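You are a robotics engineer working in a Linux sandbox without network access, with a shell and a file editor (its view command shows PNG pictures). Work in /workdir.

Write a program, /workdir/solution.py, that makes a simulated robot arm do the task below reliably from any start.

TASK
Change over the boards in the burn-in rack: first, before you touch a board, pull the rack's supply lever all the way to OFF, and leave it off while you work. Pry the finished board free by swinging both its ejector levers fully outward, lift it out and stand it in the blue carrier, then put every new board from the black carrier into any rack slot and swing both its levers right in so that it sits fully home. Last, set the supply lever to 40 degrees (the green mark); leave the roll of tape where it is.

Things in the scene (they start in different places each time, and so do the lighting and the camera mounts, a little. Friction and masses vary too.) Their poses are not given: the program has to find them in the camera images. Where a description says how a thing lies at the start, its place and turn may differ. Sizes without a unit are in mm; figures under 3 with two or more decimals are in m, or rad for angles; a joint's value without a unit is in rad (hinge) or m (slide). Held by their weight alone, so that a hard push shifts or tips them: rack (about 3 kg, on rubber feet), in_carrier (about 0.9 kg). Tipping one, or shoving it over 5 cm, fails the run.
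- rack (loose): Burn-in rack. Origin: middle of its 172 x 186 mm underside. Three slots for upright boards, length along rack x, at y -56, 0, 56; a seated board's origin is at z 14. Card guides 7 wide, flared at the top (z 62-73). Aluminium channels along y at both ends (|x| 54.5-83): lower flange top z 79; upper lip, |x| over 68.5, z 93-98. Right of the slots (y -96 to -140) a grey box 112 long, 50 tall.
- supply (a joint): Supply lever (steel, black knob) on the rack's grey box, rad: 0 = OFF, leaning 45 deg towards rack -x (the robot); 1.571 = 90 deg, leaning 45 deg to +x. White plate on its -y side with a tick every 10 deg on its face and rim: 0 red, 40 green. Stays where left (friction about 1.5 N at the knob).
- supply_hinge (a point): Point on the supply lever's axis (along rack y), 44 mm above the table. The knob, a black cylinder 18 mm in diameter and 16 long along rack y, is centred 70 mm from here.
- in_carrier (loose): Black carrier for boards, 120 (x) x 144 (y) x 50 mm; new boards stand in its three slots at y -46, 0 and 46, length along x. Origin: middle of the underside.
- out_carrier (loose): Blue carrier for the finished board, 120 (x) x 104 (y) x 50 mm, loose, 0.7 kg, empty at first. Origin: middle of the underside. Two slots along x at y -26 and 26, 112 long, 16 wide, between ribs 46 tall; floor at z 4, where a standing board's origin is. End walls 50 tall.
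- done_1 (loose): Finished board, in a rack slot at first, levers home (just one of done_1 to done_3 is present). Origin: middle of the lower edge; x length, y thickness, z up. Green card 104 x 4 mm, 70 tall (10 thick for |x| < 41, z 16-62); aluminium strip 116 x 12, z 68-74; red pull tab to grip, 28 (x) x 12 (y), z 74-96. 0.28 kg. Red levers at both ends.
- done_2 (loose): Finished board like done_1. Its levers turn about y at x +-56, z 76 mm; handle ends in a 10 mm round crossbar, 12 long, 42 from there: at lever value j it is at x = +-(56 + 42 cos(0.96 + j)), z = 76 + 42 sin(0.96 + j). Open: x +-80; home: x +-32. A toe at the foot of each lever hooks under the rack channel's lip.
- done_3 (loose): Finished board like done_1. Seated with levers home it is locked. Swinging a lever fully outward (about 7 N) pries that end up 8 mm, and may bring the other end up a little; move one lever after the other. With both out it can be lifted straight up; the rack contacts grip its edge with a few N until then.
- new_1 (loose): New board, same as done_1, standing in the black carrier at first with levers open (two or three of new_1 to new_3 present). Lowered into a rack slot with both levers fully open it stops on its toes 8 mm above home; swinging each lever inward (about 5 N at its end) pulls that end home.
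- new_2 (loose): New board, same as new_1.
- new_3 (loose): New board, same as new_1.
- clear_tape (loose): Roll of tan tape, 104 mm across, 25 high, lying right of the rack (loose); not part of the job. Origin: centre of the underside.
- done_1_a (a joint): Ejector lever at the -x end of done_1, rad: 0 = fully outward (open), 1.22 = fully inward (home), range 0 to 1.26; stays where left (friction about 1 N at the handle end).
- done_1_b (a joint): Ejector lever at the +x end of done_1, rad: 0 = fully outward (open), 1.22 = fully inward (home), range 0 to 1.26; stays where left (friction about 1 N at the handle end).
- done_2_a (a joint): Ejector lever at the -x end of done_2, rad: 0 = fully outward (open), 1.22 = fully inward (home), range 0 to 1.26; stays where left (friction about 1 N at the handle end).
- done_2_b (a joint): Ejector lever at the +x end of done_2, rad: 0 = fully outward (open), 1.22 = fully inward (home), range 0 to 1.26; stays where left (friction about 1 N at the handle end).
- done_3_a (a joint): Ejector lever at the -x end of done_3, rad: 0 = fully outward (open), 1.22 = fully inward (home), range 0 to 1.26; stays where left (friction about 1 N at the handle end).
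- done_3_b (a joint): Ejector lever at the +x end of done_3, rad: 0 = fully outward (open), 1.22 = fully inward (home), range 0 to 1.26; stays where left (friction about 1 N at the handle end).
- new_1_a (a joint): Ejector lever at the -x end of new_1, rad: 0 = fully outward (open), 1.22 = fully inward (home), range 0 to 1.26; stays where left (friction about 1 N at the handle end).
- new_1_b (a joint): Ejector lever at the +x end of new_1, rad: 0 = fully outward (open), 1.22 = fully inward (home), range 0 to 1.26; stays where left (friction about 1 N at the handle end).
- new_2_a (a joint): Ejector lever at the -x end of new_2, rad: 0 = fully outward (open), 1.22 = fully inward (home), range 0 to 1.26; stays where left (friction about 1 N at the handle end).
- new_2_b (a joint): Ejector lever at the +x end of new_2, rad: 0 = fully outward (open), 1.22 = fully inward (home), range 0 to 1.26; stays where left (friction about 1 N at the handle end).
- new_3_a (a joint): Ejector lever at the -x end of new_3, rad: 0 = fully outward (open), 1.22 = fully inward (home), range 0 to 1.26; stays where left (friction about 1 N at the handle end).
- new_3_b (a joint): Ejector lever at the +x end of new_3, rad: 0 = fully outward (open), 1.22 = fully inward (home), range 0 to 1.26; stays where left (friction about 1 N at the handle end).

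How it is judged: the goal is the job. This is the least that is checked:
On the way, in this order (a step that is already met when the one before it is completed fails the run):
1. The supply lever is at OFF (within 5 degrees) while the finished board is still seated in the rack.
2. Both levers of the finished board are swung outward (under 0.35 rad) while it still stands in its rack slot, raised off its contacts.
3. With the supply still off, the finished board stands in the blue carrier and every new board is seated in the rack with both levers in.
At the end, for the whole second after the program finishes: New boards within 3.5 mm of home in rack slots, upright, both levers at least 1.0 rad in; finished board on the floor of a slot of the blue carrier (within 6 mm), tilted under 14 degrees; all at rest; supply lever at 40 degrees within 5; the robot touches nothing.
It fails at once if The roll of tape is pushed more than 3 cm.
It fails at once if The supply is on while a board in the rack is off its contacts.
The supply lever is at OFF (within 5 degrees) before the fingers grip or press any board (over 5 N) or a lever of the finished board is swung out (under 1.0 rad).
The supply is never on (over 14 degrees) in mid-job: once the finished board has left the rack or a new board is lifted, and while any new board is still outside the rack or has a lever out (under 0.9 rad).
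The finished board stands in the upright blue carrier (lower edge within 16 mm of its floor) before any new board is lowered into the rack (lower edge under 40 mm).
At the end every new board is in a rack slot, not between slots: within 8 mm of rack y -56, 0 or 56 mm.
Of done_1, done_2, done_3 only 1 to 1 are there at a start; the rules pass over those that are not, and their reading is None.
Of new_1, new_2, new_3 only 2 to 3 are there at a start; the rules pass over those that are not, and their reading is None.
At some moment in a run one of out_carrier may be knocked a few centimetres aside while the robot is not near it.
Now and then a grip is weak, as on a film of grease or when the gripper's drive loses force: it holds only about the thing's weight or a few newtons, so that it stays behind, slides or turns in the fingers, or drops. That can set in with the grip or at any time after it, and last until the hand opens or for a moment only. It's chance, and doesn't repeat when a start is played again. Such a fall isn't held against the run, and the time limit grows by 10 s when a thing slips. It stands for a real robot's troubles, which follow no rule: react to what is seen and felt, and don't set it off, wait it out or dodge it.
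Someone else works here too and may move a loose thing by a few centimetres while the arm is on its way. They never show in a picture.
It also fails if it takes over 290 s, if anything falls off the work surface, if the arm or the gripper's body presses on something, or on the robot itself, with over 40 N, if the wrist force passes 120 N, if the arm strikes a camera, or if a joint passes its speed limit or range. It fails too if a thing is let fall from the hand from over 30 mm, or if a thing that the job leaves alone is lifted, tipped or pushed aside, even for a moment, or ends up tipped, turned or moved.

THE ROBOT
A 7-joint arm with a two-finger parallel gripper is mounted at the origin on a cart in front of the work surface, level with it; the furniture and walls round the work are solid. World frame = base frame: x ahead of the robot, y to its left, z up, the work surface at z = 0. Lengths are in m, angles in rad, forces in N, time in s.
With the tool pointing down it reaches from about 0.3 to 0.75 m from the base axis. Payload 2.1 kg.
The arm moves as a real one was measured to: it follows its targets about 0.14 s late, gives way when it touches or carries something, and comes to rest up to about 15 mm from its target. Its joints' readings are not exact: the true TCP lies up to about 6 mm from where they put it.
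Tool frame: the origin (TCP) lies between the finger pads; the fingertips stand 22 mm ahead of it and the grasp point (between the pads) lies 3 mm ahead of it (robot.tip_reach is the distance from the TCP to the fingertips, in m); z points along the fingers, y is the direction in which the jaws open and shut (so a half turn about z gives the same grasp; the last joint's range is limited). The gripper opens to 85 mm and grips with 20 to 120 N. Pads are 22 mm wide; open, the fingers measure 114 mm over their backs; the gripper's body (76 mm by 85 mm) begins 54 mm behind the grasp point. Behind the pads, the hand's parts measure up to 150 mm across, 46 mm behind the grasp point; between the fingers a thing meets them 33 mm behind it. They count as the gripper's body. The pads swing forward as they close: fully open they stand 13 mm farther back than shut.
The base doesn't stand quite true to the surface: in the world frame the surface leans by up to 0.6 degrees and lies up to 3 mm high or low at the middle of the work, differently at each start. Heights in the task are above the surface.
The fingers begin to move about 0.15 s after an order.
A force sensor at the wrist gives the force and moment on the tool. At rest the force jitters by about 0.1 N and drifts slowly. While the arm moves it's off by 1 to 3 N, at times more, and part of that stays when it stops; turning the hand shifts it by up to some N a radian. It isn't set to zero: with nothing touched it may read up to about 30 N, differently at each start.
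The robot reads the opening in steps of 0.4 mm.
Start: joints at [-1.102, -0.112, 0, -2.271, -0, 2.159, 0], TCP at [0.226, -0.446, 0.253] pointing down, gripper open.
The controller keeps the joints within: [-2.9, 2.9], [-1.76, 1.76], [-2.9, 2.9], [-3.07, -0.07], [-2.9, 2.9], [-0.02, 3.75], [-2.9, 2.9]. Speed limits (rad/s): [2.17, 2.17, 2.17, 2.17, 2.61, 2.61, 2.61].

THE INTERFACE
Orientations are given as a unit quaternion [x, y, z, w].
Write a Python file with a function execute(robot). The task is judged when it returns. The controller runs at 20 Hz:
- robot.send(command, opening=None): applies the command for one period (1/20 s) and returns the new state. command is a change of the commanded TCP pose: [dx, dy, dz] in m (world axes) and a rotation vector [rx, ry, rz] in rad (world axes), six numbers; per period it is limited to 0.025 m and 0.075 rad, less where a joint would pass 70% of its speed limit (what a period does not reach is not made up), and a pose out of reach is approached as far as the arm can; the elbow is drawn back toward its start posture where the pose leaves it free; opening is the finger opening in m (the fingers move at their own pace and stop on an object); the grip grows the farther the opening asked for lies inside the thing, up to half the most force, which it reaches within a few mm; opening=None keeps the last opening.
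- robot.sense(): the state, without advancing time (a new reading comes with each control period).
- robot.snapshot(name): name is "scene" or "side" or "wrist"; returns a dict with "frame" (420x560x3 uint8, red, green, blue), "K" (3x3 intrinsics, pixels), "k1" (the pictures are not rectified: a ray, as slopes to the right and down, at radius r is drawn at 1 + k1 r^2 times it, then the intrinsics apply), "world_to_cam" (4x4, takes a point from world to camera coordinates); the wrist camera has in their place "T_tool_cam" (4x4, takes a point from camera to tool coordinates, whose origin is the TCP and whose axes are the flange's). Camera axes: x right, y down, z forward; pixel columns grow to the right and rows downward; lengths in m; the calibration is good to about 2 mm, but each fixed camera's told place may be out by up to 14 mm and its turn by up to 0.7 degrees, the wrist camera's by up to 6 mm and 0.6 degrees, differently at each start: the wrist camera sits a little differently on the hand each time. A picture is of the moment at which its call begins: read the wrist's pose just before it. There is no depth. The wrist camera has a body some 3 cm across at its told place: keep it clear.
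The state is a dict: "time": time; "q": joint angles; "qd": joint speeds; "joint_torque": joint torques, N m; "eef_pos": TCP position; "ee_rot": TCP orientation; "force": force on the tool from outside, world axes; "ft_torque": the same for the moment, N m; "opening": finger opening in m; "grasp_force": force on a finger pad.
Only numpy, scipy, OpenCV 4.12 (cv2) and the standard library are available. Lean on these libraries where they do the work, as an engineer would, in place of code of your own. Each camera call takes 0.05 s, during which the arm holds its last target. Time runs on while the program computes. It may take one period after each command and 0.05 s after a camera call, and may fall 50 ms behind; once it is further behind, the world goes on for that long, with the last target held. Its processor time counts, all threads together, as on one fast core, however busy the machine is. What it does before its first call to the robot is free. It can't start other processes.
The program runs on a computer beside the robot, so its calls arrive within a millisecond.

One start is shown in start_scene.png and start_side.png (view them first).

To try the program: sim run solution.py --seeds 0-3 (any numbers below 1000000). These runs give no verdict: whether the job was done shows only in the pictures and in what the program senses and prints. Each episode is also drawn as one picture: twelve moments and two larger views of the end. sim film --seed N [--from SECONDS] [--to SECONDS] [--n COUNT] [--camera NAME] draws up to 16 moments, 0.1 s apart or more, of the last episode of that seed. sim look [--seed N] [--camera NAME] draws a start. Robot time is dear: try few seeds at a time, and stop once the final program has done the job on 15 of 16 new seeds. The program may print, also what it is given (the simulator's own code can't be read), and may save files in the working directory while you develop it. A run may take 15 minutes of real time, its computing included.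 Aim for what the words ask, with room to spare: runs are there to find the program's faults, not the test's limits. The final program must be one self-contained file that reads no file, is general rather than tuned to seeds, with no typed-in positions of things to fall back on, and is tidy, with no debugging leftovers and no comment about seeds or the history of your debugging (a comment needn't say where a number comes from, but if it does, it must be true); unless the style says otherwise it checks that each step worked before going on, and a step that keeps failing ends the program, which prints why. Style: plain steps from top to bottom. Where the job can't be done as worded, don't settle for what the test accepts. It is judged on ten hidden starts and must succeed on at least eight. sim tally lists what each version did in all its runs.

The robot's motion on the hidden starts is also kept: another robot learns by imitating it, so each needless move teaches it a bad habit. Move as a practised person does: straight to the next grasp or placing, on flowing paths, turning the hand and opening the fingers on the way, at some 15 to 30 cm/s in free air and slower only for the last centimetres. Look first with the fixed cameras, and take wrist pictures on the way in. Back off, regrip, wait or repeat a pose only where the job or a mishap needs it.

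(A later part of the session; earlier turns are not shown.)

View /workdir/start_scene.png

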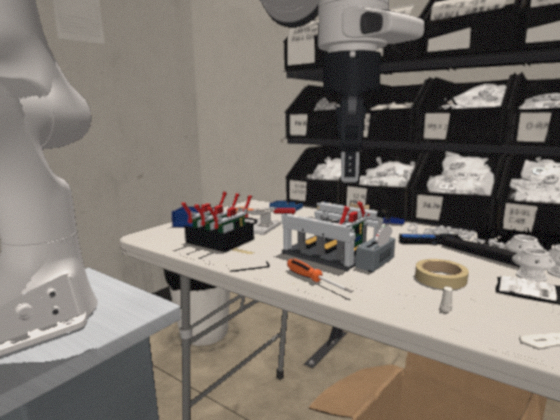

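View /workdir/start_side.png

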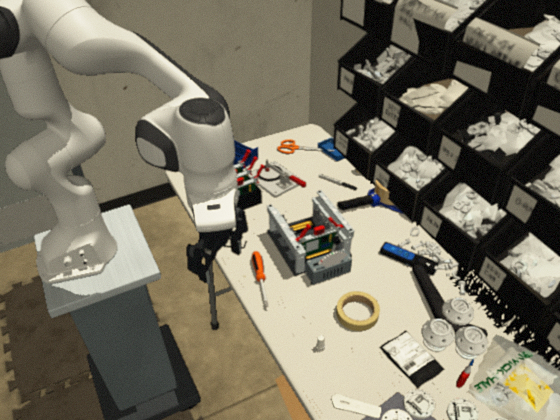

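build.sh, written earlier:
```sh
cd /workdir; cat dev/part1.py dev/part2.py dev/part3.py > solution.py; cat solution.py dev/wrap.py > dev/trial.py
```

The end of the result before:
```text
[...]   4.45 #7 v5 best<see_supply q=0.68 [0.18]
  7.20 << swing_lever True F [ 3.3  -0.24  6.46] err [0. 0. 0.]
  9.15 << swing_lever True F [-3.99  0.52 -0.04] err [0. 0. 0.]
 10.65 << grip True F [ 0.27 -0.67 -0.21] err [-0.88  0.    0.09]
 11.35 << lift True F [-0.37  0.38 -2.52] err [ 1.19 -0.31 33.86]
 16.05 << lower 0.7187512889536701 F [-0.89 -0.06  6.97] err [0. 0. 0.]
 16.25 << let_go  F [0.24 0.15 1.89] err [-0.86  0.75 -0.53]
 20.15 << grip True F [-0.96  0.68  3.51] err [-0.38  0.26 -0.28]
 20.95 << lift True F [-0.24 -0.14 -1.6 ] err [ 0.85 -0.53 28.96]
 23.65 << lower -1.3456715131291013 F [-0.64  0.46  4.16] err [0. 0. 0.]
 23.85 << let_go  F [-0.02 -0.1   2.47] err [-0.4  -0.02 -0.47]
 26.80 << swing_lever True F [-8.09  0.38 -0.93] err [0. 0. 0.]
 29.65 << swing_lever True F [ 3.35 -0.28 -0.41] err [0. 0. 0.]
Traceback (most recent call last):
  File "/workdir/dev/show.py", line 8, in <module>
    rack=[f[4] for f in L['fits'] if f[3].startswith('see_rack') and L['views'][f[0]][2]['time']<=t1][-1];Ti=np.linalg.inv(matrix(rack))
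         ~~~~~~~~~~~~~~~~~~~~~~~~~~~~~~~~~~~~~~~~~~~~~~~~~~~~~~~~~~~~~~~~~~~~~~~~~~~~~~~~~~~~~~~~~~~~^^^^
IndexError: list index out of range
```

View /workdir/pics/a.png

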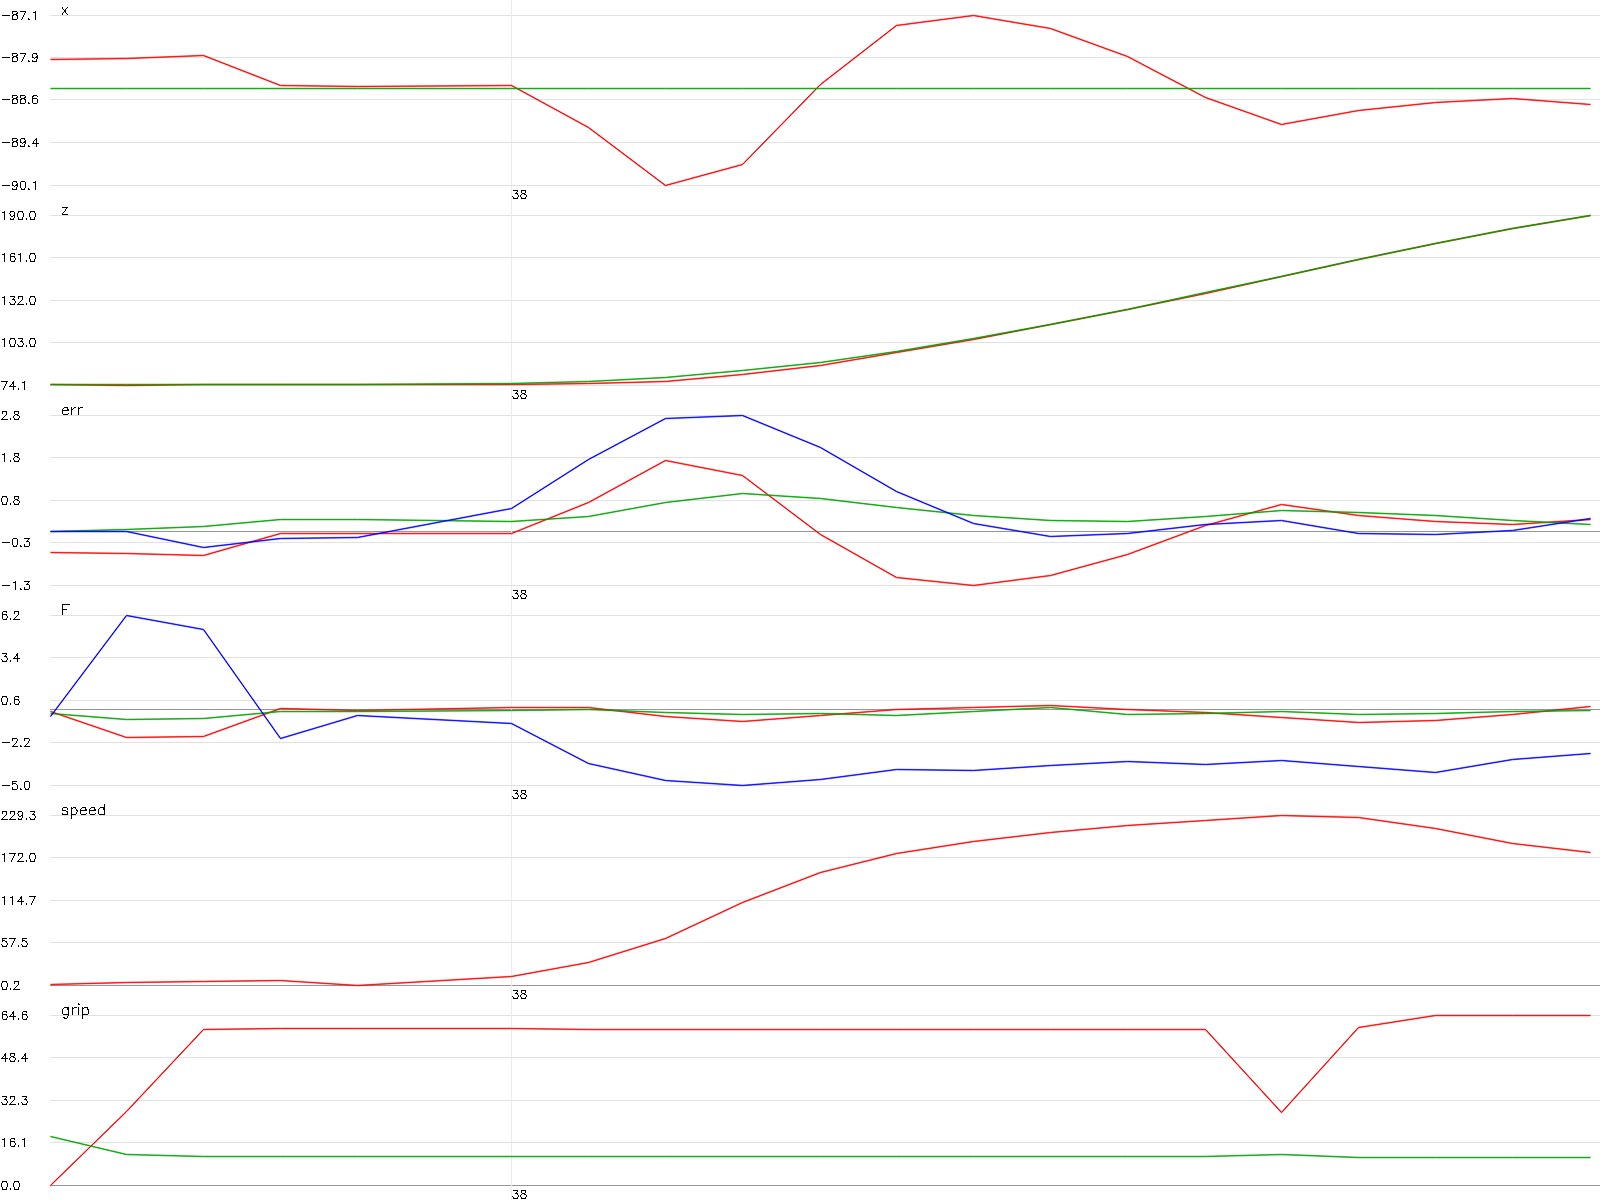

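```bash
cd /workdir; sed -i "s/f\[3\].startswith('see_rack')/'see_rack' in f[3]/" dev/show.py; sed -i "s/print('last',_L\['txt'\]\[-1\]\[1:\] if _L\['txt'\] else '')/print('locked',[(round(f[4][6],2).item(),round(f[4][7],2).item()) for f in _L['fits'] if 'lock_in' in f[3] and len(f[4])==8],'supply',[np.degrees(f[4][0]).round(1).item() for f in _L['fits'] if 'supply' in f[3] and f[5]>.6][-1:],'calls',[t.split()[2][:4] for t in _L['txt'] if isinstance(t,str) and ('>> grip' in t or '>> lower' in t or '>> recover' in t)])/" dev/wrap.py; sh dev/build.sh; sim run dev/trial.py --seeds 4-11 | grep -v -E 'printed|drawn'
```

```text
seed 4: ran (49.6 s)
  peaks (forces smoothed over 0.04 s; joint_speed as a share of its limit): {'wrist_N': 13.51, 'joint_speed': 0.59}
    key 46418
    weak []
    held [(19.2, -72, -1), (19.2, -72, -2), (19.2, -72, -4), (19.7, -71, -3), (19.7, -71, -3), (19.7, -72, -4), (21.1, -72, -2), (21.1, -72, -2), (21.1, -72, -4), (31.9, -71, -4), (31.9, -72, -4), (31.9, -72, -4), (32.1, -71, -3), (32.1, -70, -4), (32.1, -71, -4), (32.1, -72, -4), (34.6, -72, -2), (34.6, -71, -4), (34.6, -72, -4), (35.1, -73, -1), (35.1, -71, -4), (35.1, -72, -4), (36.8, -72, -2), (36.8, -72, -3), (36.8, -72, -4)]
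    locked [(1.22, 1.22), (1.22, 1.2)] supply [39.1] calls ['grip', 'lowe', 'grip', 'lowe', 'grip', 'lowe', 'grip', 'lowe']
seed 5: ran (22.31 s, 0.06 s of it while the program computed)
  peaks (forces smoothed over 0.04 s; joint_speed as a share of its limit): {'wrist_N': 12.73, 'joint_speed': 0.38}
    Stopped: the board keeps slipping out of the fingers
    key 41229
    weak []
    held [(11.2, -71, -5), (11.2, -72, -5), (11.2, -72, -5), (11.5, -71, -4), (11.5, -71, -5), (11.5, -72, -1), (11.5, -72, -5), (14.1, -71, -2), (14.1, -70, -4), (14.1, -71, -2), (14.1, -71, -4), (14.1, -71, -2), (14.1, -71, -4), (14.1, -71, -2), (14.4, -70, -3), (14.4, -70, -4), (14.4, -71, -2), (14.4, -71, -4), (14.4, -71, -2), (14.4, -70, -4), (14.4, -71, -1), (16.8, -71, -2), (16.8, -70, -4), (16.8, -71, -2), (16.8, -71, -4), (16.8, -71, -2), (16.8, -71, -4), (16.8, -71, -1), (17.1, -70, -3), (17.1, -70, -4), (17.1, -71, -2), (17.1, -71, -4), (17.1, -71, -2), (17.1, -71, -4), (17.1, -71, -2), (19.4, -71, -2), (19.4, -70, -4), (19.4, -71, -2), (19.4, -71, -4), (19.4, -71, -1), (19.4, -71, -4), (19.4, -71, -1), (19.8, -70, -3), (19.8, -70, -4), (19.8, -71, -2), (19.8, -71, -2), (19.8, -71, -4), (19.8, -71, -1)]
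    locked [] supply [0.2] calls ['grip', 'lowe', 'grip', 'lowe', 'grip', 'lowe', 'grip', 'lowe']
seed 6: ran (47.3 s)
  peaks (forces smoothed over 0.04 s; joint_speed as a share of its limit): {'wrist_N': 13.71, 'joint_speed': 0.49}; upsets: ['out_carrier knocked at 8.9 s']
    key 0
    weak []
    held []
    locked [(1.23, 1.19), (1.23, 1.17)] supply [38.6] calls ['grip', 'lowe', 'grip', 'lowe', 'grip', 'lowe']
seed 7: ran (46.05 s, 0.05 s of it while the program computed)
  peaks (forces smoothed over 0.04 s; joint_speed as a share of its limit): {'wrist_N': 14.39, 'joint_speed': 0.41}; upsets: ['out_carrier knocked at 15.9 s']
    key 51353
    weak [(12.5, 28)]
    held []
    locked [(1.24, 1.22), (1.24, 1.19)] supply [40.1] calls ['grip', 'lowe', 'grip', 'lowe', 'grip', 'lowe']
seed 8: ran (63.8 s)
  peaks (forces smoothed over 0.04 s; joint_speed as a share of its limit): {'wrist_N': 14.82, 'joint_speed': 0.54}; upsets: ['out_carrier was moved 16 mm at 13.9 s', 'out_carrier knocked at 28.3 s']
    key 37531
    weak []
    held []
    locked [(1.22, 1.19), (1.22, 1.19), (1.22, 1.15)] supply [37.5] calls ['grip', 'lowe', 'grip', 'lowe', 'grip', 'lowe', 'grip', 'lowe']
seed 9: ran (54.9 s)
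  peaks (forces smoothed over 0.04 s; joint_speed as a share of its limit): {'wrist_N': 21.56, 'joint_speed': 0.57}; upsets: ['out_carrier was moved 22 mm at 15.7 s', 'out_carrier knocked at 47.5 s']
    Stopped: the supply lever does not stay at the green mark
    key 93747
    weak []
    held []
    locked [(1.21, 1.18), (1.22, 1.2)] supply [37.3] calls ['grip', 'lowe', 'lowe', 'grip', 'lowe', 'grip', 'lowe']
seed 10: ran (64.5 s)
  peaks (forces smoothed over 0.04 s; joint_speed as a share of its limit): {'wrist_N': 14.78, 'joint_speed': 0.53}; upsets: ['out_carrier knocked at 57.0 s']
    key 52992
    weak [(21.9, 28)]
    held [(23.1, -80, 0), (34.0, -76, 0), (34.5, -76, 0), (36.0, -77, 0)]
    locked [(1.18, 1.23), (1.23, 1.18), (1.23, 1.16)] supply [37.8] calls ['grip', 'lowe', 'grip', 'lowe', 'grip', 'lowe', 'grip', 'lowe']
seed 11: ran (63.95 s)
  peaks (forces smoothed over 0.04 s; joint_speed as a share of its limit): {'wrist_N': 17.66, 'joint_speed': 0.44}; upsets: ['out_carrier knocked at 31.2 s']
    key 54678
    weak []
    held []
    locked [(1.22, 1.19), (1.23, 1.19), (1.23, 1.15)] supply [37.5] calls ['grip', 'lowe', 'grip', 'lowe', 'grip', 'lowe', 'grip', 'lowe']
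8 run
```

```bash
cd /workdir; head -42 data/r41229.txt | cut -c1-140; echo; sed -n '14,200p' data/r93747.txt | grep -v '>>' | cut -c1-140; echo; grep -E 'see_rack|see_board<lock|see_supply' data/r54678.txt data/r37531.txt -h| cut -c1-140
```

```text
  0.00 #0 v1 calibrate_wrist_camera<approach_rack q=0.84 [-3.23  1.13 -1.5 ] [ 0.1  -0.02 -0.19] []
  0.00    v0 search best<search_rack s=0.95 [ 555. -185.    0.] [0. 0. 0.] []
  0.00    v0 search best<search_rack s=1.30 [ 555. -240.    0.] [ 0.  0. -6.] []
  0.00    v0 search best<search_rack s=1.56 [ 555. -295.    0.] [0. 0. 0.] []
  1.60    v2 search best<search_rack s=0.83 [ 550. -305.    0.] [0. 0. 0.] []
  1.60    v2 search best<search_rack s=1.50 [ 552.5 -250.     0. ] [0. 0. 0.] []
  1.60    v2 search best<search_rack s=1.81 [ 550. -305.    0.] [ 0.  0. -6.] []
  1.60 #1 v2 fit<see_rack q=0.93 [ 550.85 -303.54   -2.78] [ 0.24  0.41 -2.85] []
  1.60 #2 v2 best<see_supply q=0.35 [62.65]
  1.60 #3 v2 best<see_supply q=0.85 [65.9]
  1.60 #4 v2 best<see_supply q=0.88 [65.85]
  1.60 >> push_supply
  4.20 << push_supply  F [ 4.53 -0.32  3.92] err [0. 0. 0.]
  4.20    v3 search best<search_carriers s=0.65 [454. 192.   0.] [ 0.  0. 90.] []
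  4.20    v4 search best<search_carriers s=0.75 [478. 208.   0.] [ 0.  0. 30.] []
  4.20    v3 search search_carriers<switch_off s=0.90 [440. -50.   4.] [ 0.  0. 24.] []
  4.55 #5 v5 best<see_supply q=0.17 [7.63]
  4.55 #6 v5 best<see_supply q=0.29 [2.84]
  4.55 #7 v5 best<see_supply q=0.85 [0.25]
  5.55 #8 v6 fit<see_rack q=0.84 [ 550.9  -304.09   -3.21] [ 0.03  0.4  -2.82] []
  6.10 >> swing_lever
  7.50 << swing_lever True F [4.44 0.55 7.29] err [0. 0. 0.]
  8.05 >> swing_lever
  9.45 << swing_lever True F [-4.34 -0.08  0.09] err [0. 0. 0.]
 10.10 #9 v7 see_board<pry_free q=0.82 [ 557.61 -248.67   17.68] [ 0.14  0.3  -2.93] [-0.02 -0.  ]
 10.10 >> grip
 10.95 << grip True F [1.11 0.7  0.18] err [-1.03  0.34  0.04]
 10.95 >> lift
 11.20 #10 v8 fit<see_held_board q=0.76 [ -0.35   0.14 -72.42] [ 0.   -0.75 -0.02] [-0.01  0.  ]
 11.20 #11 v8 fit<see_held_board q=0.76 [  5.36   0.19 -70.96] [ 0.   -4.92 -0.05] [0.03 0.  ]
 11.20 #12 v8 fit<see_held_board q=0.74 [ -0.07   0.15 -72.37] [ 0.   -0.95 -0.02] [-0.01  0.  ]
 11.20 #13 v8 fit<see_held_board q=0.27 [-13.34   0.22 -73.52] [ 0.    9.15 -0.01] [-0.  0.]
 11.20 #14 v8 fit<see_held_board q=0.76 [  5.5    0.2  -71.55] [ 0.   -4.87 -0.05] [0.03 0.  ]
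 11.20 #15 v8 fit<see_held_board q=0.75 [ -0.25   0.15 -72.44] [ 0.   -0.82 -0.02] [-0.01  0.  ]
 11.20 #16 v8 fit<see_held_board q=0.25 [ -7.47   0.12 -76.29] [0.   5.62 0.02] [-0.01  0.  ]
 11.20 #17 v8 fit<see_held_board q=0.72 [  5.79   0.22 -72.04] [ 0.   -4.95 -0.05] [0.02 0.  ]
 11.20 #18 v8 fit<see_held_board q=0.76 [ -0.38   0.15 -72.51] [ 0.   -0.71 -0.02] [-0.01  0.  ]
 11.20 #19 v8 fit<see_held_board q=0.33 [-10.83   0.18 -84.14] [0.   7.01 0.  ] [-0.02  0.  ]
 11.20 << lift False F [ 0.98 -0.04 -4.79] err [  1.56  -0.32 120.79]
 11.50 #20 v9 fit<see_held_board q=0.78 [  3.48   0.18 -71.1 ] [ 0.   -3.67 -0.04] [0.03 0.  ]
 11.50 #21 v9 fit<see_held_board q=0.76 [  4.93   0.23 -71.44] [ 0.   -4.53 -0.03] [0.03 0.  ]
 11.50 #22 v9 fit<see_held_board q=0.74 [  0.28   0.18 -72.35] [ 0.   -1.18 -0.01] [-0.  0.]

  4.50    v3 search best<search_carriers s=0.66 [502. 264.   0.] [ 0.  0. 90.] []
  4.50    v4 search best<search_carriers s=0.69 [566. 336.   0.] [ 0.  0. 60.] []
  4.50    v3 search search_carriers<switch_off s=0.82 [440. -10.   4.] [0. 0. 6.] []
  4.85 #5 v5 best<see_supply q=0.20 [6.58]
  4.85 #6 v5 best<see_supply q=0.50 [1.44]
  4.85 #7 v5 best<see_supply q=0.56 [1.]
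  5.65 #8 v6 fit<see_rack q=0.87 [ 563.8  -236.61   -0.78] [-0.01  0.98  2.95] []
  7.60 << swing_lever True F [3.78 0.06 6.18] err [0. 0. 0.]
  9.55 << swing_lever True F [-3.66 -0.31 -0.02] err [0. 0. 0.]
 10.20 #9 v7 see_board<pry_free q=0.91 [ 567.83 -238.04   19.31] [0.13 0.92 3.19] [-0.01 -0.01]
 11.05 << grip True F [0.58 0.66 0.51] err [-0.76  0.29  0.24]
 11.30 #10 v8 fit<see_held_board q=0.92 [  0.08   0.1  -72.47] [ 0.   -0.28  0.1 ] [-0.01  0.  ]
 11.75 #11 v9 fit<see_held_board q=0.92 [  0.08   0.13 -72.4 ] [ 0.   -0.26  0.13] [-0.01  0.  ]
 11.75 << lift True F [ 0.74 -0.13 -2.79] err [ 1.38  0.28 33.05]
 13.80 #12 v10 fit<see_held_board q=0.85 [ -0.4    0.07 -72.06] [0.   0.01 0.15] [-0.01  0.  ]
 13.80    v10 search see_blue_carrier<stand_in_blue_carrier s=0.64 [521. 231.   0.] [  0.   0. 105.] []
 13.80 #13 v10 best<see_blue_carrier q=0.91 [513.78 224.34  -7.01] [  0.94  -0.2  -81.25] []
 13.80 #14 v10 best<see_blue_carrier q=0.38 [522.85 238.79   0.13] [ -0.2   -0.96 188.89] []
 15.80 #15 v11 fit<see_held_board q=0.83 [  0.56   0.03 -72.74] [ 0.   -0.51  0.07] [-0.01  0.  ]
 15.80    v11 search see_blue_carrier<stand_in_blue_carrier s=0.65 [510.78 200.34   0.  ] [ 0.   0.  82.5] []
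 15.80 #16 v11 best<see_blue_carrier q=0.21 [508.07 207.05  -5.88] [ 0.96  0.16 88.5 ] []
 15.80 #17 v11 best<see_blue_carrier q=0.17 [517.31 217.91  -1.54] [  0.19  -0.96 184.13] []
 15.85 #18 v12 fit<see_held_board q=0.84 [  0.67  -0.01 -72.77] [ 0.   -0.57  0.03] [-0.01  0.  ]
 15.85    v12 search see_blue_carrier<stand_in_blue_carrier s=0.66 [513.78 203.34   0.  ] [ 0.   0.  82.5] []
 15.85 #19 v12 best<see_blue_carrier q=0.88 [493.5  207.72 -14.5 ] [  0.94   0.18 -81.23] []
 15.85 #20 v12 best<see_blue_carrier q=0.41 [515.9  220.29  -1.6 ] [  0.17  -0.96 188.8 ] []
 16.95 << lower 10.47272184183283 F [0.38 1.88 9.49] err [0. 0. 0.]
 17.45 #21 v13 fit<see_held_board q=0.89 [  0.82  -0.11 -72.21] [ 0.   -0.73 -0.03] [-0.01  0.  ]
 17.45    v13 search see_blue_carrier<stand_in_blue_carrier s=0.73 [496.5  213.72   0.  ] [ 0.   0.  97.5] []
 17.45 #22 v13 best<see_blue_carrier q=0.83 [496.01 211.39  -2.05] [  0.96   0.01 -81.49] []
 17.45 #23 v13 best<see_blue_carrier q=0.18 [491.62 218.76   0.07] [ -0.07  -0.98 188.67] []
 18.60 << lower -1.0711044228928628 F [-0.58 -0.08  3.88] err [0. 0. 0.]
 18.80 << let_go  F [0.27 0.36 1.02] err [ 0.05  0.01 -0.47]
 19.30 #24 v14 see_board<stand_in_blue_carrier q=0.85 [522.36 216.51   0.44] [ -1.11  -0.01 -81.53] [-0.   -0.01]
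 20.90    v15 search find_board<see_new_boards s=1.00 [455.  -12.5   4. ] [0. 0. 6.] []
 20.90 #25 v15 see_board<find_board q=0.65 [453.4  -14.35   0.97] [0.02 0.95 4.59] [0.03 0.01]
 20.90 #26 v15 see_board<see_new_boards q=0.98 [449.83  31.82  -0.48] [-0.01  0.9   5.03] [0.02 0.  ]
 21.40 #27 v16 see_board<take_new_board q=0.98 [453.84 -13.52  -0.36] [-0.03  0.91  4.81] [ 0.02 -0.01]
 22.50 << grip True F [-0.71  0.31  4.01] err [-0.53  0.01 -0.55]
 22.80 #28 v17 fit<see_held_board q=0.92 [  0.35   0.03 -71.68] [ 0.   -0.02  0.06] [0.02 0.  ]
 23.30 #29 v18 fit<see_held_board q=0.92 [  0.41   0.04 -71.57] [ 0.   -0.11  0.07] [0.02 0.  ]
 23.30 << lift True F [-0.08  0.2  -1.96] err [ 1.27 -0.16 29.49]
 24.65 #30 v19 fit<see_held_board q=0.90 [  0.5    0.07 -74.25] [ 0.   -0.14  0.1 ] [0.02 0.  ]
 24.65 #31 v19 fit<see_rack q=0.91 [ 563.62 -237.51   -1.41] [-0.26  1.12  2.95] []
 26.00 << lower -0.9516005527496763 F [-0.89 -0.02  4.73] err [0. 0. 0.]
 26.20 << let_go  F [-0.28 -0.39  1.8 ] err [-0.21 -0.42 -0.13]
 26.20 #32 v20 see_board<stand_in_rack q=0.90 [ 562.08 -181.26   19.42] [-0.18  1.    2.96] [ 0.02 -0.  ]
 29.20 << swing_lever True F [-9.41  0.05 -2.61] err [0. 0. 0.]
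 32.05 << swing_lever True F [ 5.01  0.45 -1.2 ] err [0. 0. 0.]
 32.50 #33 v21 see_board<lock_in q=0.89 [ 561.39 -182.04    9.83] [-0.04  1.1   2.49] [1.21 1.18]
 32.50 #34 v21 fit<see_rack q=0.80 [ 565.51 -237.82   -0.13] [-0.35  1.11  2.55] []
 33.65    v22 search find_board<see_new_boards s=0.93 [449.77  29.32   4.  ] [0.   0.   5.03] []
 33.65 #35 v22 see_board<find_board q=0.68 [448.96  32.77   0.83] [-0.23  1.09  5.22] [0.03 0.02]
 34.15 #36 v23 see_board<take_new_board q=0.96 [450.12  32.08  -0.8 ] [-0.17  1.06  4.76] [ 0.01 -0.01]
 35.25 << grip True F [-0.72 -0.42  2.47] err [-0.38 -0.05 -0.24]
 35.55 #37 v24 fit<see_held_board q=0.90 [  0.58  -0.01 -71.16] [ 0.   -0.14  0.04] [0.02 0.  ]
 36.05 #38 v25 fit<see_held_board q=0.90 [  0.53  -0.   -70.92] [ 0.   -0.22  0.05] [0.02 0.  ]
 36.05 << lift True F [-0.52 -0.04 -2.63] err [ 1.32  0.29 29.93]
 37.70 #39 v26 fit<see_held_board q=0.91 [  0.38   0.05 -71.04] [ 0.   -0.12  0.06] [0.02 0.  ]
 37.70 #40 v26 fit<see_rack q=0.95 [ 564.77 -237.45   -1.46] [-0.37  1.08  2.51] []
 39.10 << lower -0.9787369423848308 F [-0.84  0.06  4.94] err [0. 0. 0.]
 39.30 << let_go  F [-0.19 -0.26  2.8 ] err [-0.29 -0.12 -0.18]
 39.30 #41 v27 see_board<stand_in_rack q=0.91 [ 565.91 -237.22   19.62] [-0.22  0.88  2.54] [ 0.03 -0.  ]
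 42.40 << swing_lever True F [-9.37 -0.53 -2.04] err [0. 0. 0.]
 45.25 << swing_lever True F [ 4.65  0.21 -0.95] err [0. 0. 0.]
 45.70 #42 v28 see_board<lock_in q=0.93 [ 566.14 -236.73    9.42] [-0.36  1.07  2.5 ] [1.22 1.2 ]
 45.70 #43 v28 fit<see_rack q=0.92 [ 565.68 -237.66   -0.39] [-0.25  0.97  2.58] []
 48.30 << push_supply  F [-4.17  2.26 14.93] err [0. 0. 0.]
 49.15 #44 v29 best<see_supply q=0.44 [38.63]
 49.15 #45 v29 best<see_supply q=0.38 [33.43]
 49.15 #46 v29 best<see_supply q=0.94 [36.27]
 50.55 << push_supply  F [-1.79  0.22  0.93] err [0. 0. 0.]
 51.40 #47 v30 best<see_supply q=0.40 [34.2]
 51.40 #48 v30 best<see_supply q=0.94 [37.24]
 51.40 #49 v30 best<see_supply q=0.94 [37.21]
 52.70 << push_supply  F [-1.57 -0.35  1.36] err [0. 0. 0.]
 53.55 #50 v31 best<see_supply q=0.40 [34.12]
 53.55 #51 v31 best<see_supply q=0.94 [37.3]
 53.55 #52 v31 best<see_supply q=0.94 [37.26]

  1.50 #1 v2 fit<see_rack q=0.81 [ 521.3  -282.23   -2.26] [ 0.34 -0.1  -5.34] []
  1.50 #2 v2 best<see_supply q=0.50 [76.9]
  1.50 #3 v2 best<see_supply q=0.59 [77.25]
  1.50 #4 v2 best<see_supply q=0.55 [80.41]
  4.70 #5 v5 best<see_supply q=0.23 [6.38]
  4.70 #6 v5 best<see_supply q=0.70 [1.65]
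  4.70 #7 v5 best<see_supply q=0.65 [-1.06]
  5.20 #8 v6 fit<see_rack q=0.69 [ 519.57 -281.79   -0.07] [ 0.25  0.17 -5.43] []
 22.05 #27 v18 fit<see_rack q=0.89 [ 520.76 -282.9    -3.9 ] [ 0.07 -0.03 -5.55] []
 29.75 #29 v20 see_board<lock_in q=0.91 [ 526.73 -227.75    7.89] [ 0.2  -0.03 -6.02] [1.22 1.19]
 29.75 #30 v20 fit<see_rack q=0.81 [ 522.45 -283.74   -1.35] [-0.11 -0.05 -6.04] []
 35.30 #38 v26 fit<see_rack q=0.96 [ 522.28 -283.07   -3.94] [ 0.03 -0.09 -6.03] []
 43.60 #40 v28 see_board<lock_in q=0.91 [ 522.71 -283.1     8.08] [ 0.07 -0.09 -6.34] [1.23 1.19]
 43.60 #41 v28 fit<see_rack q=0.93 [ 524.29 -283.99   -1.53] [-0.11 -0.09 -6.36] []
 49.10 #47 v33 fit<see_rack q=0.97 [ 523.9  -283.93   -2.64] [-0.32 -0.09 -6.41] []
 57.05 #49 v35 see_board<lock_in q=0.92 [ 516.4  -338.04    8.86] [-0.39 -0.11 -6.27] [1.23 1.15]
 57.05 #50 v35 fit<see_rack q=0.98 [ 524.06 -284.22   -0.83] [-0.29 -0.01 -6.37] []
 60.35 #51 v36 best<see_supply q=0.35 [32.87]
 60.35 #52 v36 best<see_supply q=0.41 [39.11]
 60.35 #53 v36 best<see_supply q=0.91 [36.2]
 62.60 #54 v37 best<see_supply q=0.47 [42.48]
 62.60 #55 v37 best<see_supply q=0.82 [37.63]
 62.60 #56 v37 best<see_supply q=0.85 [37.54]
  1.70 #1 v2 fit<see_rack q=0.93 [ 581.34 -264.7    -1.33] [0.2  0.24 3.02] []
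  1.70 #2 v2 best<see_supply q=0.94 [61.63]
  1.70 #3 v2 best<see_supply q=0.42 [56.49]
  1.70 #4 v2 best<see_supply q=0.94 [61.51]
  4.40 #5 v5 best<see_supply q=0.20 [7.31]
  4.40 #6 v5 best<see_supply q=0.33 [3.29]
  4.40 #7 v5 best<see_supply q=0.88 [0.38]
  5.40 #8 v6 fit<see_rack q=0.83 [ 580.62 -265.19   -1.48] [-0.21  0.42  2.95] []
 21.05 #26 v17 fit<see_rack q=0.91 [ 580.58 -265.72   -1.53] [-0.25  0.45  2.96] []
 28.90 #28 v19 see_board<lock_in q=0.90 [ 578.39 -209.81    8.41] [-0.2   0.43  2.5 ] [1.22 1.19]
 28.90 #29 v19 fit<see_rack q=0.76 [ 582.11 -265.65   -0.22] [-0.16  0.53  2.5 ] []
 34.75 #37 v25 fit<see_rack q=0.95 [ 582.05 -265.48   -1.37] [-0.16  0.39  2.5 ] []
 43.15 #39 v27 see_board<lock_in q=0.90 [ 582.78 -265.51    8.83] [-0.13  0.37  2.52] [1.22 1.19]
 43.15 #40 v27 fit<see_rack q=0.90 [ 582.47 -265.58   -0.72] [-0.14  0.4   2.51] []
 49.00 #46 v32 fit<see_rack q=0.99 [ 582.06 -265.98   -0.26] [-0.43  0.41  2.43] []
 56.95 #48 v34 see_board<lock_in q=0.91 [ 583.63 -320.84   10.11] [-0.5   0.37  2.53] [1.22 1.15]
 56.95 #49 v34 fit<see_rack q=0.90 [ 582.21 -266.      0.63] [-0.44  0.37  2.42] []
 60.25 #50 v35 best<see_supply q=0.24 [28.04]
 60.25 #51 v35 best<see_supply q=1.00 [34.86]
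 60.25 #52 v35 best<see_supply q=1.00 [34.91]
 62.45 #53 v36 best<see_supply q=0.31 [32.57]
 62.45 #54 v36 best<see_supply q=1.00 [37.6]
 62.45 #55 v36 best<see_supply q=0.97 [37.55]
```

```bash
cd /workdir; python3 dev/show.py 93747 p 46.4 50.6 v | awk 'NR%2==0'; python3 dev/show.py 41229 10 11; cp pics/b.png pics/c.png;  python3 dev/show.py 93747 13 19 22 25
cat > dev/a.py <<'E'
import sys,pickle,glob,time;sys.path.insert(0,'/workdir')
from solution import *
np.set_printoptions(precision=1,suppress=True,linewidth=170)
for f in sorted(glob.glob('data/r*.pkl')):
    L=pickle.load(open(f,'rb'));tr=[x[4] for x in L['fits'] if 'blue' in x[3] and x[5]>.75 and len(x[4])==6]
    if not tr:continue
    v=View(*L['views'][3][:2]);t=time.time();g,s=v.search(BLUE_MARKS,(.55,0,0),.45,np.radians(np.arange(0,180,30)),8*MM)
    r=[v.fit(lambda x:placed(x,BLUE_CARRIER),np.r_[g[:5],np.radians(a)],[.015,.015,0,0,0,.4],(6,4,3,2)) for a in(0,45,90,135)]
    print(f,round(np.degrees(tr[0][5])%180),[(round(np.degrees(x[5])%180),round(q.item(),2)) for x,q in sorted(r,key=lambda r:-r[1])],(best(r)[0]-tr[0])[:2]*1e3,round(time.time()-t,3))
E
python3 dev/a.py; python3 -c "
import cv2,numpy as np;cv2.imwrite('pics/b.png',np.vstack([cv2.imread('pics/c.png'),cv2.imread('pics/b.png')]))"
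```

View /workdir/pics/b.png

```text
46.45 [-29.5 -74.9 163.8] [ 0.4  0.5 -0.6] [-0.7 -0.4 -0.3] 0.0 0.0
46.55 [-45.6 -89.2 159.8] [-0.1 -0.4 -0.5] [-0.8  0.3  0.3] 0.0 0.0
46.65 [ -58.9 -101.4  156.1] [-0.3 -0.7 -0.1] [-1.   0.1 -0. ] 0.0 0.0
46.75 [ -68.4 -110.6  153.7] [-0.4 -0.3  0. ] [-0.9 -0.7 -0.1] 0.0 0.0
46.85 [ -73.4 -115.6  151.4] [-0.6 -0.2  0. ] [-0.6 -0.6  0.3] 0.0 0.0
46.95 [ -76.3 -116.7  144.8] [ 0.4 -0.8  0.3] [-0.7 -0.1  0.9] 0.0 0.0
47.05 [ -76.7 -116.8  134.1] [ 0.7 -0.8 -0.4] [-1.   0.   0.3] 0.0 0.0
47.15 [ -76.1 -117.1  120.1] [ 0.1 -0.5 -1.1] [-0.3 -0.1  0.9] 0.0 0.0
47.25 [ -76.  -117.4  104.9] [-0.  -0.2 -0.3] [ 0.1 -0.2 -0.5] 0.0 0.0
47.35 [ -76.3 -117.7   93.4] [0.3 0.1 0.7] [-0.4 -0.  -0.7] 0.0 0.0
47.45 [ -75.8 -118.    88.4] [-0.1  0.4  0.7] [-0.1 -0.1  0.1] 0.0 0.0
47.55 [ -73.3 -117.4   88. ] [-0.2 -0.2 -0. ] [-0.5 -0.2  0.3] 0.0 0.0
47.65 [ -67.9 -117.4   91.8] [-0.2 -0.2 -2.1] [-1.2  0.1  0.6] 1.0 0.0
47.75 [ -63.6 -117.5   95.9] [ 2.9 -0.1  0.5] [-5.4  1.1  2.7] 2.9 -0.0
47.85 [ -55.6 -117.6  102.5] [ 5.2  0.  -0.2] [-6.8  1.2  4.1] 3.7 -0.0
47.95 [ -42.6 -117.6  110.2] [ 2.6 -0.  -4. ] [-4.6  0.7  6.6] 3.9 -0.0
48.05 [ -33.1 -117.7  113.8] [ 1.4  0.1 -5.7] [-4.7  1.6 12. ] 5.7 -0.0
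48.15 [ -28.  -117.7  115.2] [ 0.5  0.1 -6.6] [-4.7  2.2 13.3] 6.0 -0.0
48.25 [ -25.3 -117.7  115.8] [-1.3  0.1 -7. ] [-4.4  2.  14.3] 6.4 -0.0
48.35 [ -24.9 -117.8  115.9] [-0.1  0.   0. ] [-4.4  2.5 14. ] 6.0 -0.0
48.45 [ -25.4 -117.4  118.4] [ 0.2 -0.4  0.6] [-0.2  0.1 -0.3] 0.0 0.0
48.55 [ -24.4 -118.1  127. ] [-1.4  0.3  0.5] [ 0.3  0.1 -0.4] 0.0 0.0
48.65 [ -25.4 -117.7  140.7] [-1.3 -0.1  0.4] [0.5 0.3 0.5] 0.0 0.0
48.75 [ -26.8 -117.1  156.7] [-1.  -0.7  0.2] [-0.2  0.2  0.2] 0.0 0.0
48.85 [ -28.5 -116.7  171.4] [-0.4 -1.  -0.2] [-0.1  0.2  0.9] 0.0 6.0
48.95 [ -29.6 -117.5  181.4] [ 0.  -0.3 -0.3] [-0.1 -0.   1.7] 0.0 20.8
49.05 [ -30.3 -117.6  185.5] [ 0.4 -0.1 -0.1] [-0.1  0.1  1.4] 0.0 35.7
49.15 [ -30.3 -117.8  186.4] [ 0.4  0.1 -0.6] [0.3 0.2 1.1] 0.0 50.6
49.30 [ -30.8 -117.7  184.6] [ 0.1 -0.  -2.7] [0.4 0.2 2.3] 0.0 59.9
49.40 [ -33.  -117.4  173.6] [ 0.4 -0.3 -0.4] [-0.2  0.2  2. ] 0.0 54.3
49.50 [ -35.8 -117.6  161.1] [ 0.9 -0.1  1.3] [-0.5  0.9 -0.3] 0.0 39.4
49.60 [ -36.2 -118.5  153.5] [-0.4  0.8 -0.2] [-0.  -0.   1.1] 0.0 24.2
49.70 [ -37.  -117.7  143.7] [-0.1  0.1  0.8] [-0.1  0.3  1.1] 0.0 9.3
49.80 [ -37.9 -117.   131.9] [ 0.8 -0.6  1.4] [-0.1  0.5  0.5] 0.0 0.0
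49.90 [ -37.2 -117.5  122.2] [ 0.1 -0.1 -1.2] [ 0.  -0.   0.7] 0.0 0.0
50.00 [ -36.9 -117.8  113.2] [-0.2  0.2 -1.2] [0.2 0.  0.9] 0.0 0.0
50.10 [ -36.6 -117.5  106.9] [ 0.3 -0.1  1.3] [-0.6  0.2 -1.2] 0.0 0.0
50.20 [ -33.  -117.6  106.5] [ 0.1 -0.   1.5] [-0.2  0.4 -0.7] 0.0 0.0
50.30 [ -29.2 -117.7  108.8] [ 0.4  0.1 -0.3] [0.2 0.1 0.2] 0.0 0.0
50.40 [ -28.3 -117.7  108.9] [ 1.6  0.1 -0.2] [-1.4  0.3  0.6] 0.9 0.0
50.50 [ -27.8 -117.7  109.2] [ 1.2  0.1 -0.5] [-1.7  0.2  0.5] 0.7 0.0
50.60 [ -27.5 -117.8  109.2] [-0.1  0.   0. ] [-2.   0.7  1.4] 0.9 0.0
data/r0.pkl 37 [(40, 0.88), (26, 0.44), (130, 0.32), (93, 0.16)] [ 17.1 -12.1] 0.014
data/r20337.pkl 149 [(156, 0.58), (150, 0.51), (59, 0.37), (71, 0.33)] [ 16.7 -30.9] 0.012
data/r21729.pkl 3 [(5, 0.57), (149, 0.42), (83, 0.34), (50, 0.23)] [-5.6  4.2] 0.012
data/r37531.pkl 139 [(140, 0.59), (55, 0.36), (101, 0.22), (8, 0.2)] [  3.8 -17.5] 0.012
data/r46418.pkl 130 [(131, 0.64), (102, 0.4), (44, 0.3), (7, 0.28)] [-6.9  7. ] 0.012
data/r51353.pkl 9 [(8, 0.58), (38, 0.3), (91, 0.3), (141, 0.3)] [-7.4 28.4] 0.012
data/r52992.pkl 91 [(1, 0.49), (82, 0.25), (42, 0.19), (151, 0.1)] [11.8 68.8] 0.011
data/r54678.pkl 59 [(61, 0.86), (74, 0.44), (157, 0.43), (153, 0.41)] [ 4.  17.1] 0.012
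data/r78015.pkl 94 [(93, 0.76), (1, 0.43), (113, 0.28), (58, 0.19)] [15.1 28.1] 0.012
data/r79550.pkl 149 [(156, 0.41), (149, 0.38), (55, 0.33), (82, 0.21)] [ 3.9 -3.9] 0.012
data/r93747.pkl 99 [(95, 0.81), (108, 0.44), (5, 0.42), (59, 0.17)] [-13.6  16.8] 0.012
```

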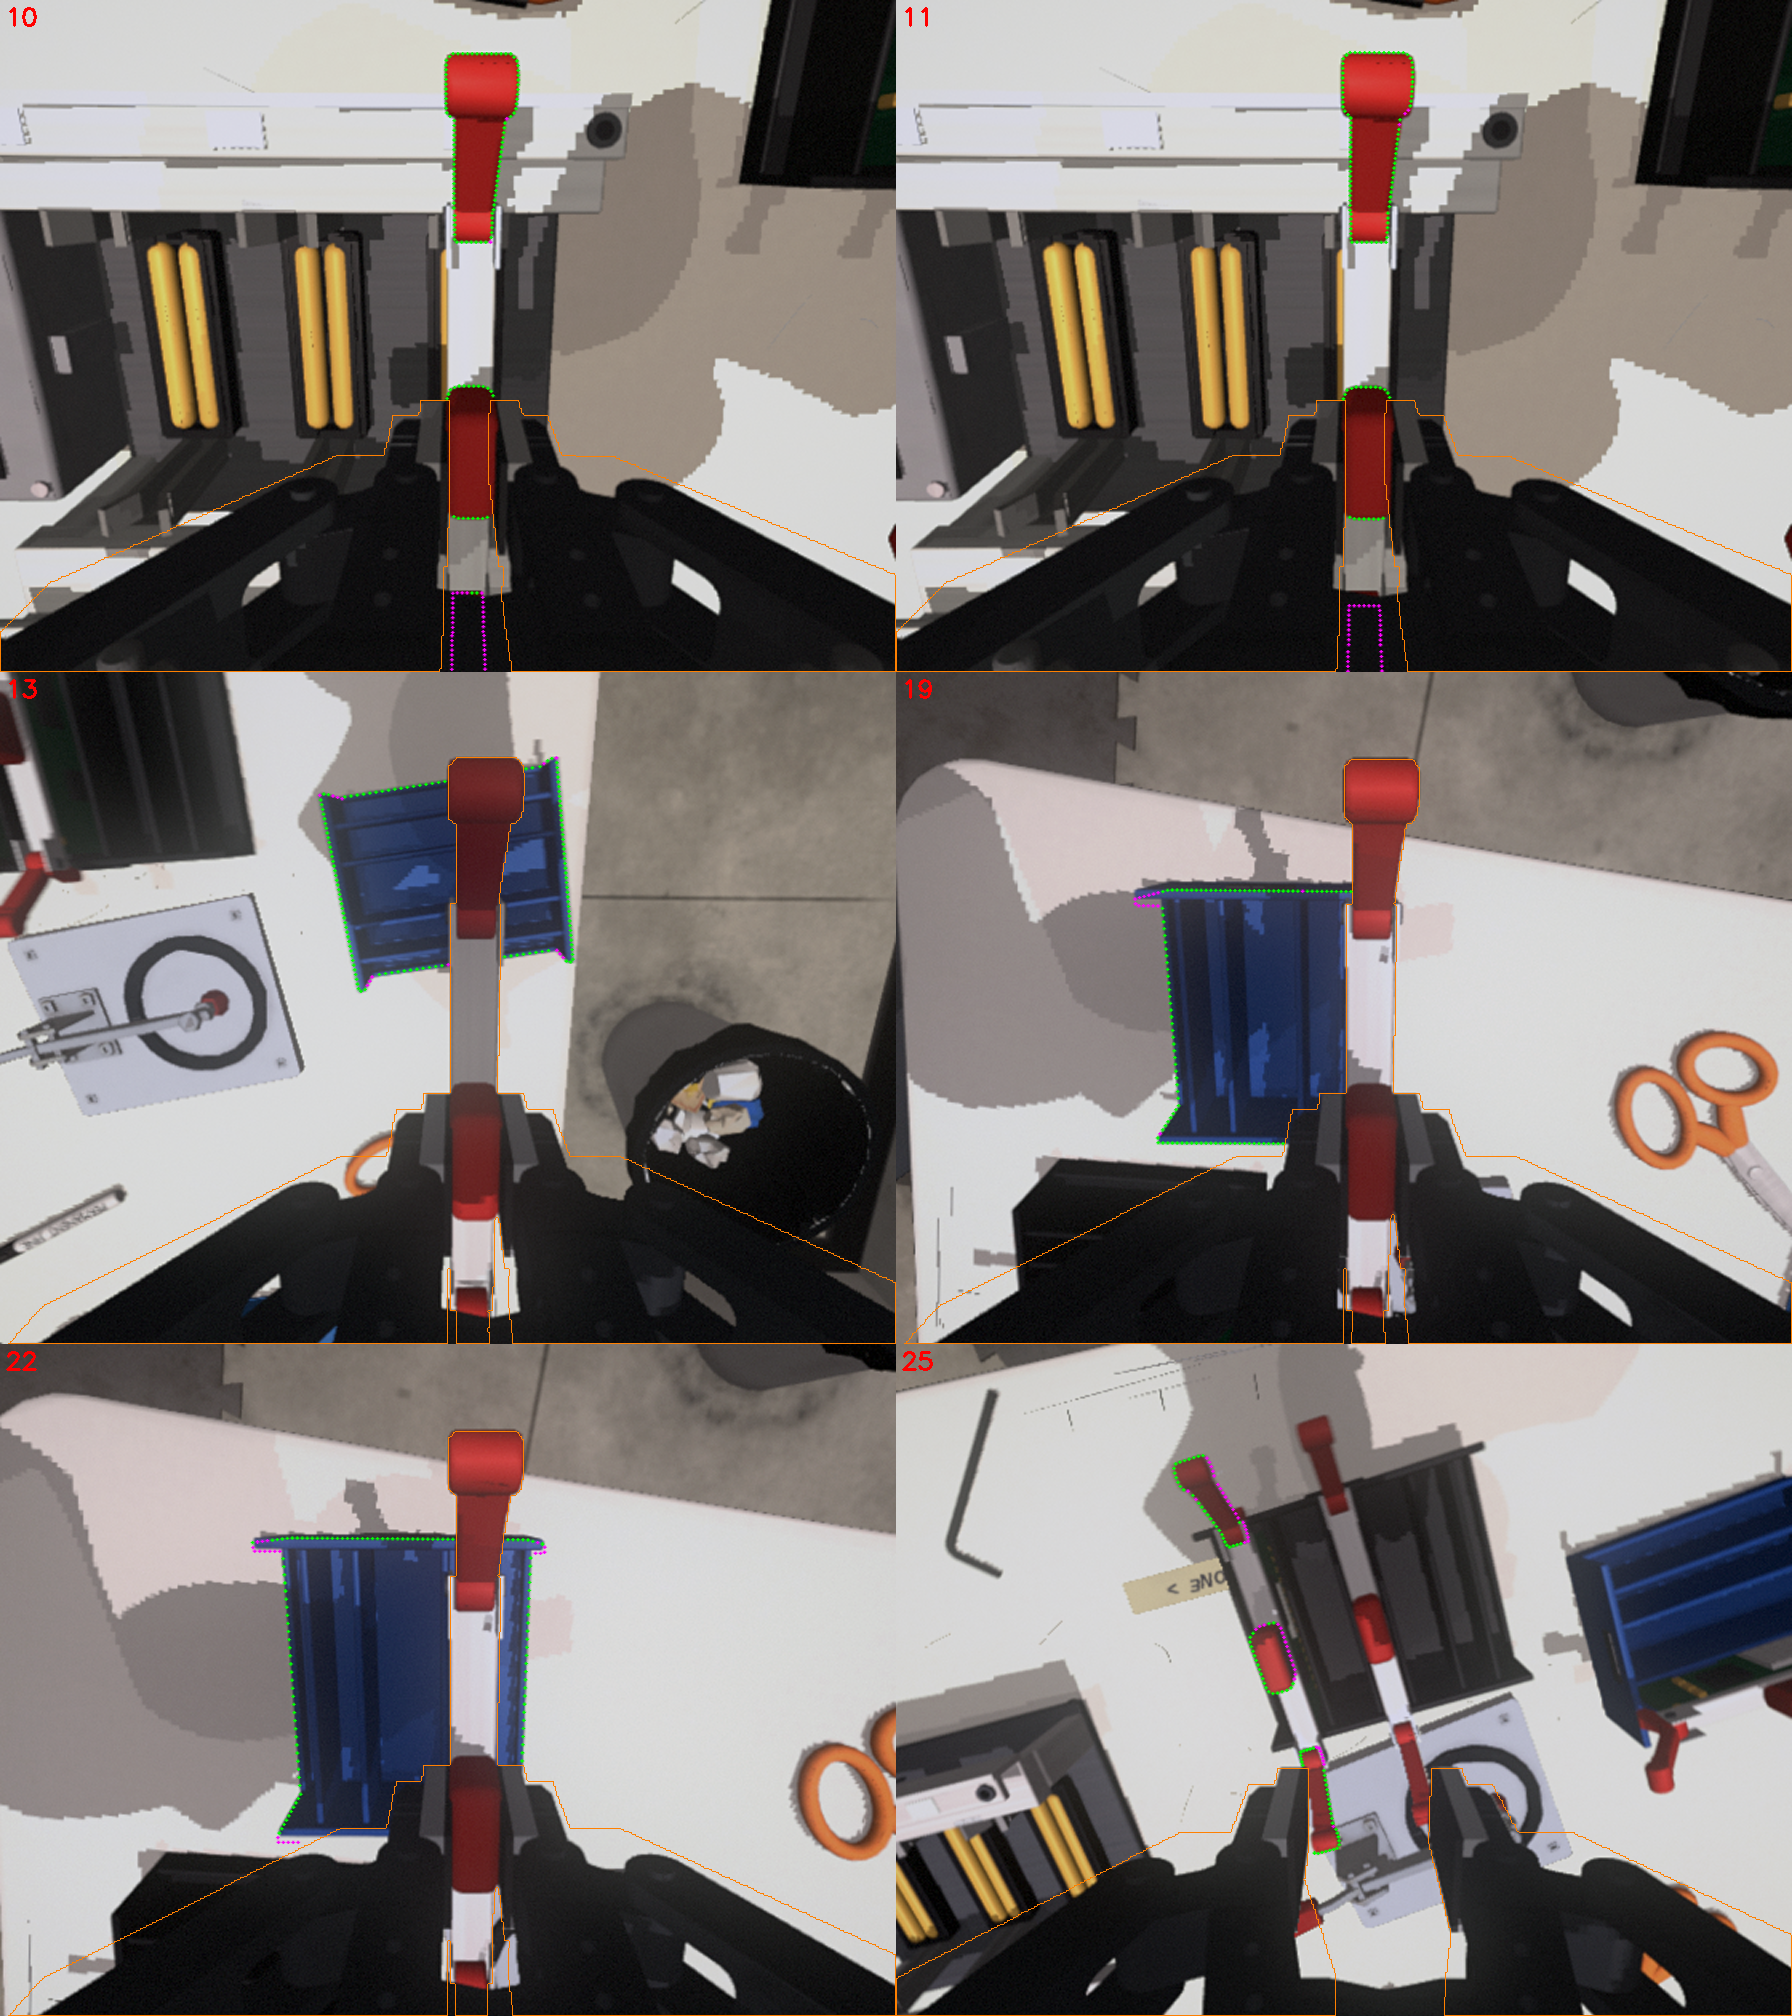

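```bash
cd /workdir; cat > dev/a.py <<'E'
import sys,pickle,glob,time;sys.path.insert(0,'/workdir')
from solution import *
np.set_printoptions(precision=1,suppress=True,linewidth=170)
for f in sorted(glob.glob('data/r*.pkl')):
    L=pickle.load(open(f,'rb'));A=[];B=[]
    F=[x for x in L['fits'] if 'see_rack' in x[3] and x[5]>.75]
    for x in F:
        s=L['views'][x[0]][2];v=jacobians(s['q'],s['eef_pos'])[0]@s['qd'];A.append([v[2],1]);B.append(x[4][2])
    if len(A)>3:print(f,len(A),np.linalg.lstsq(np.array(A),np.array(B))[0]*1e3,np.array(A)[:,0]*1e3)
L=pickle.load(open('data/r93747.pkl','rb'));v=View(*L['views'][13][:2]);print(np.c_[v.rgb[114:130,230],v.hsv[114:130,230]])
E
python3 dev/a.py
```

```text
data/r0.pkl 6 [-1.3  1.3] [ -13.2   14.6  -94.5  158.  -100.6  162.9]
data/r20337.pkl 4 [ 0.3 -3.1] [-11.9   4.  -98.4 161.3]
data/r21729.pkl 4 [0.8 1.3] [ -19.1    7.4 -104.2  157.8]
data/r37531.pkl 8 [ 4.  -0.9] [ -11.8    3.4  -97.8  160.3  -98.9  162.6 -101.7  162.6]
data/r46418.pkl 6 [-0.2  2.2] [ -12.4   23.9  -98.3  152.5 -101.4  159. ]
data/r51353.pkl 5 [-0.7  0.2] [-16.3  17.9 -97.6 -99.9 160.9]
data/r52992.pkl 7 [0.2 0.3] [ -15.2    4.5  -95.   -99.8  164.7 -100.7  162.5]
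data/r54678.pkl 7 [ 8.5 -2.6] [ -12.7  -98.3  159.  -100.9  157.5 -100.   161.3]
data/r78015.pkl 4 [ 4.5 -1.6] [ -18.2   19.  -105.5  158.5]
data/r79550.pkl 4 [ 3.  -1.2] [-12.   23.  -96.1 157.6]
data/r93747.pkl 6 [ 4.5 -0.9] [ -11.8   24.6  -94.9  158.2 -101.4  160.8]
[[132 123 123   0  18 131]
 [131 122 122   0  18 131]
 [131 122 122   0  16 130]
 [130 120 121   0  18 116]
 [ 65  61  63 174  17  77]
 [ 59  56  58 150  13  60]
 [ 57  53  59 131  33  61]
 [ 48  49  68 116  83  77]
 [ 58  72 118 113 125 112]
 [ 66  85 143 113 136 137]
 [ 67  86 141 112 137 140]
 [ 65  82 139 113 137 138]
 [ 61  79 135 112 139 130]
 [ 53  65 111 113 129 107]
 [ 48  51  72 115  98  78]
 [ 45  46  63 118  75  65]]
```

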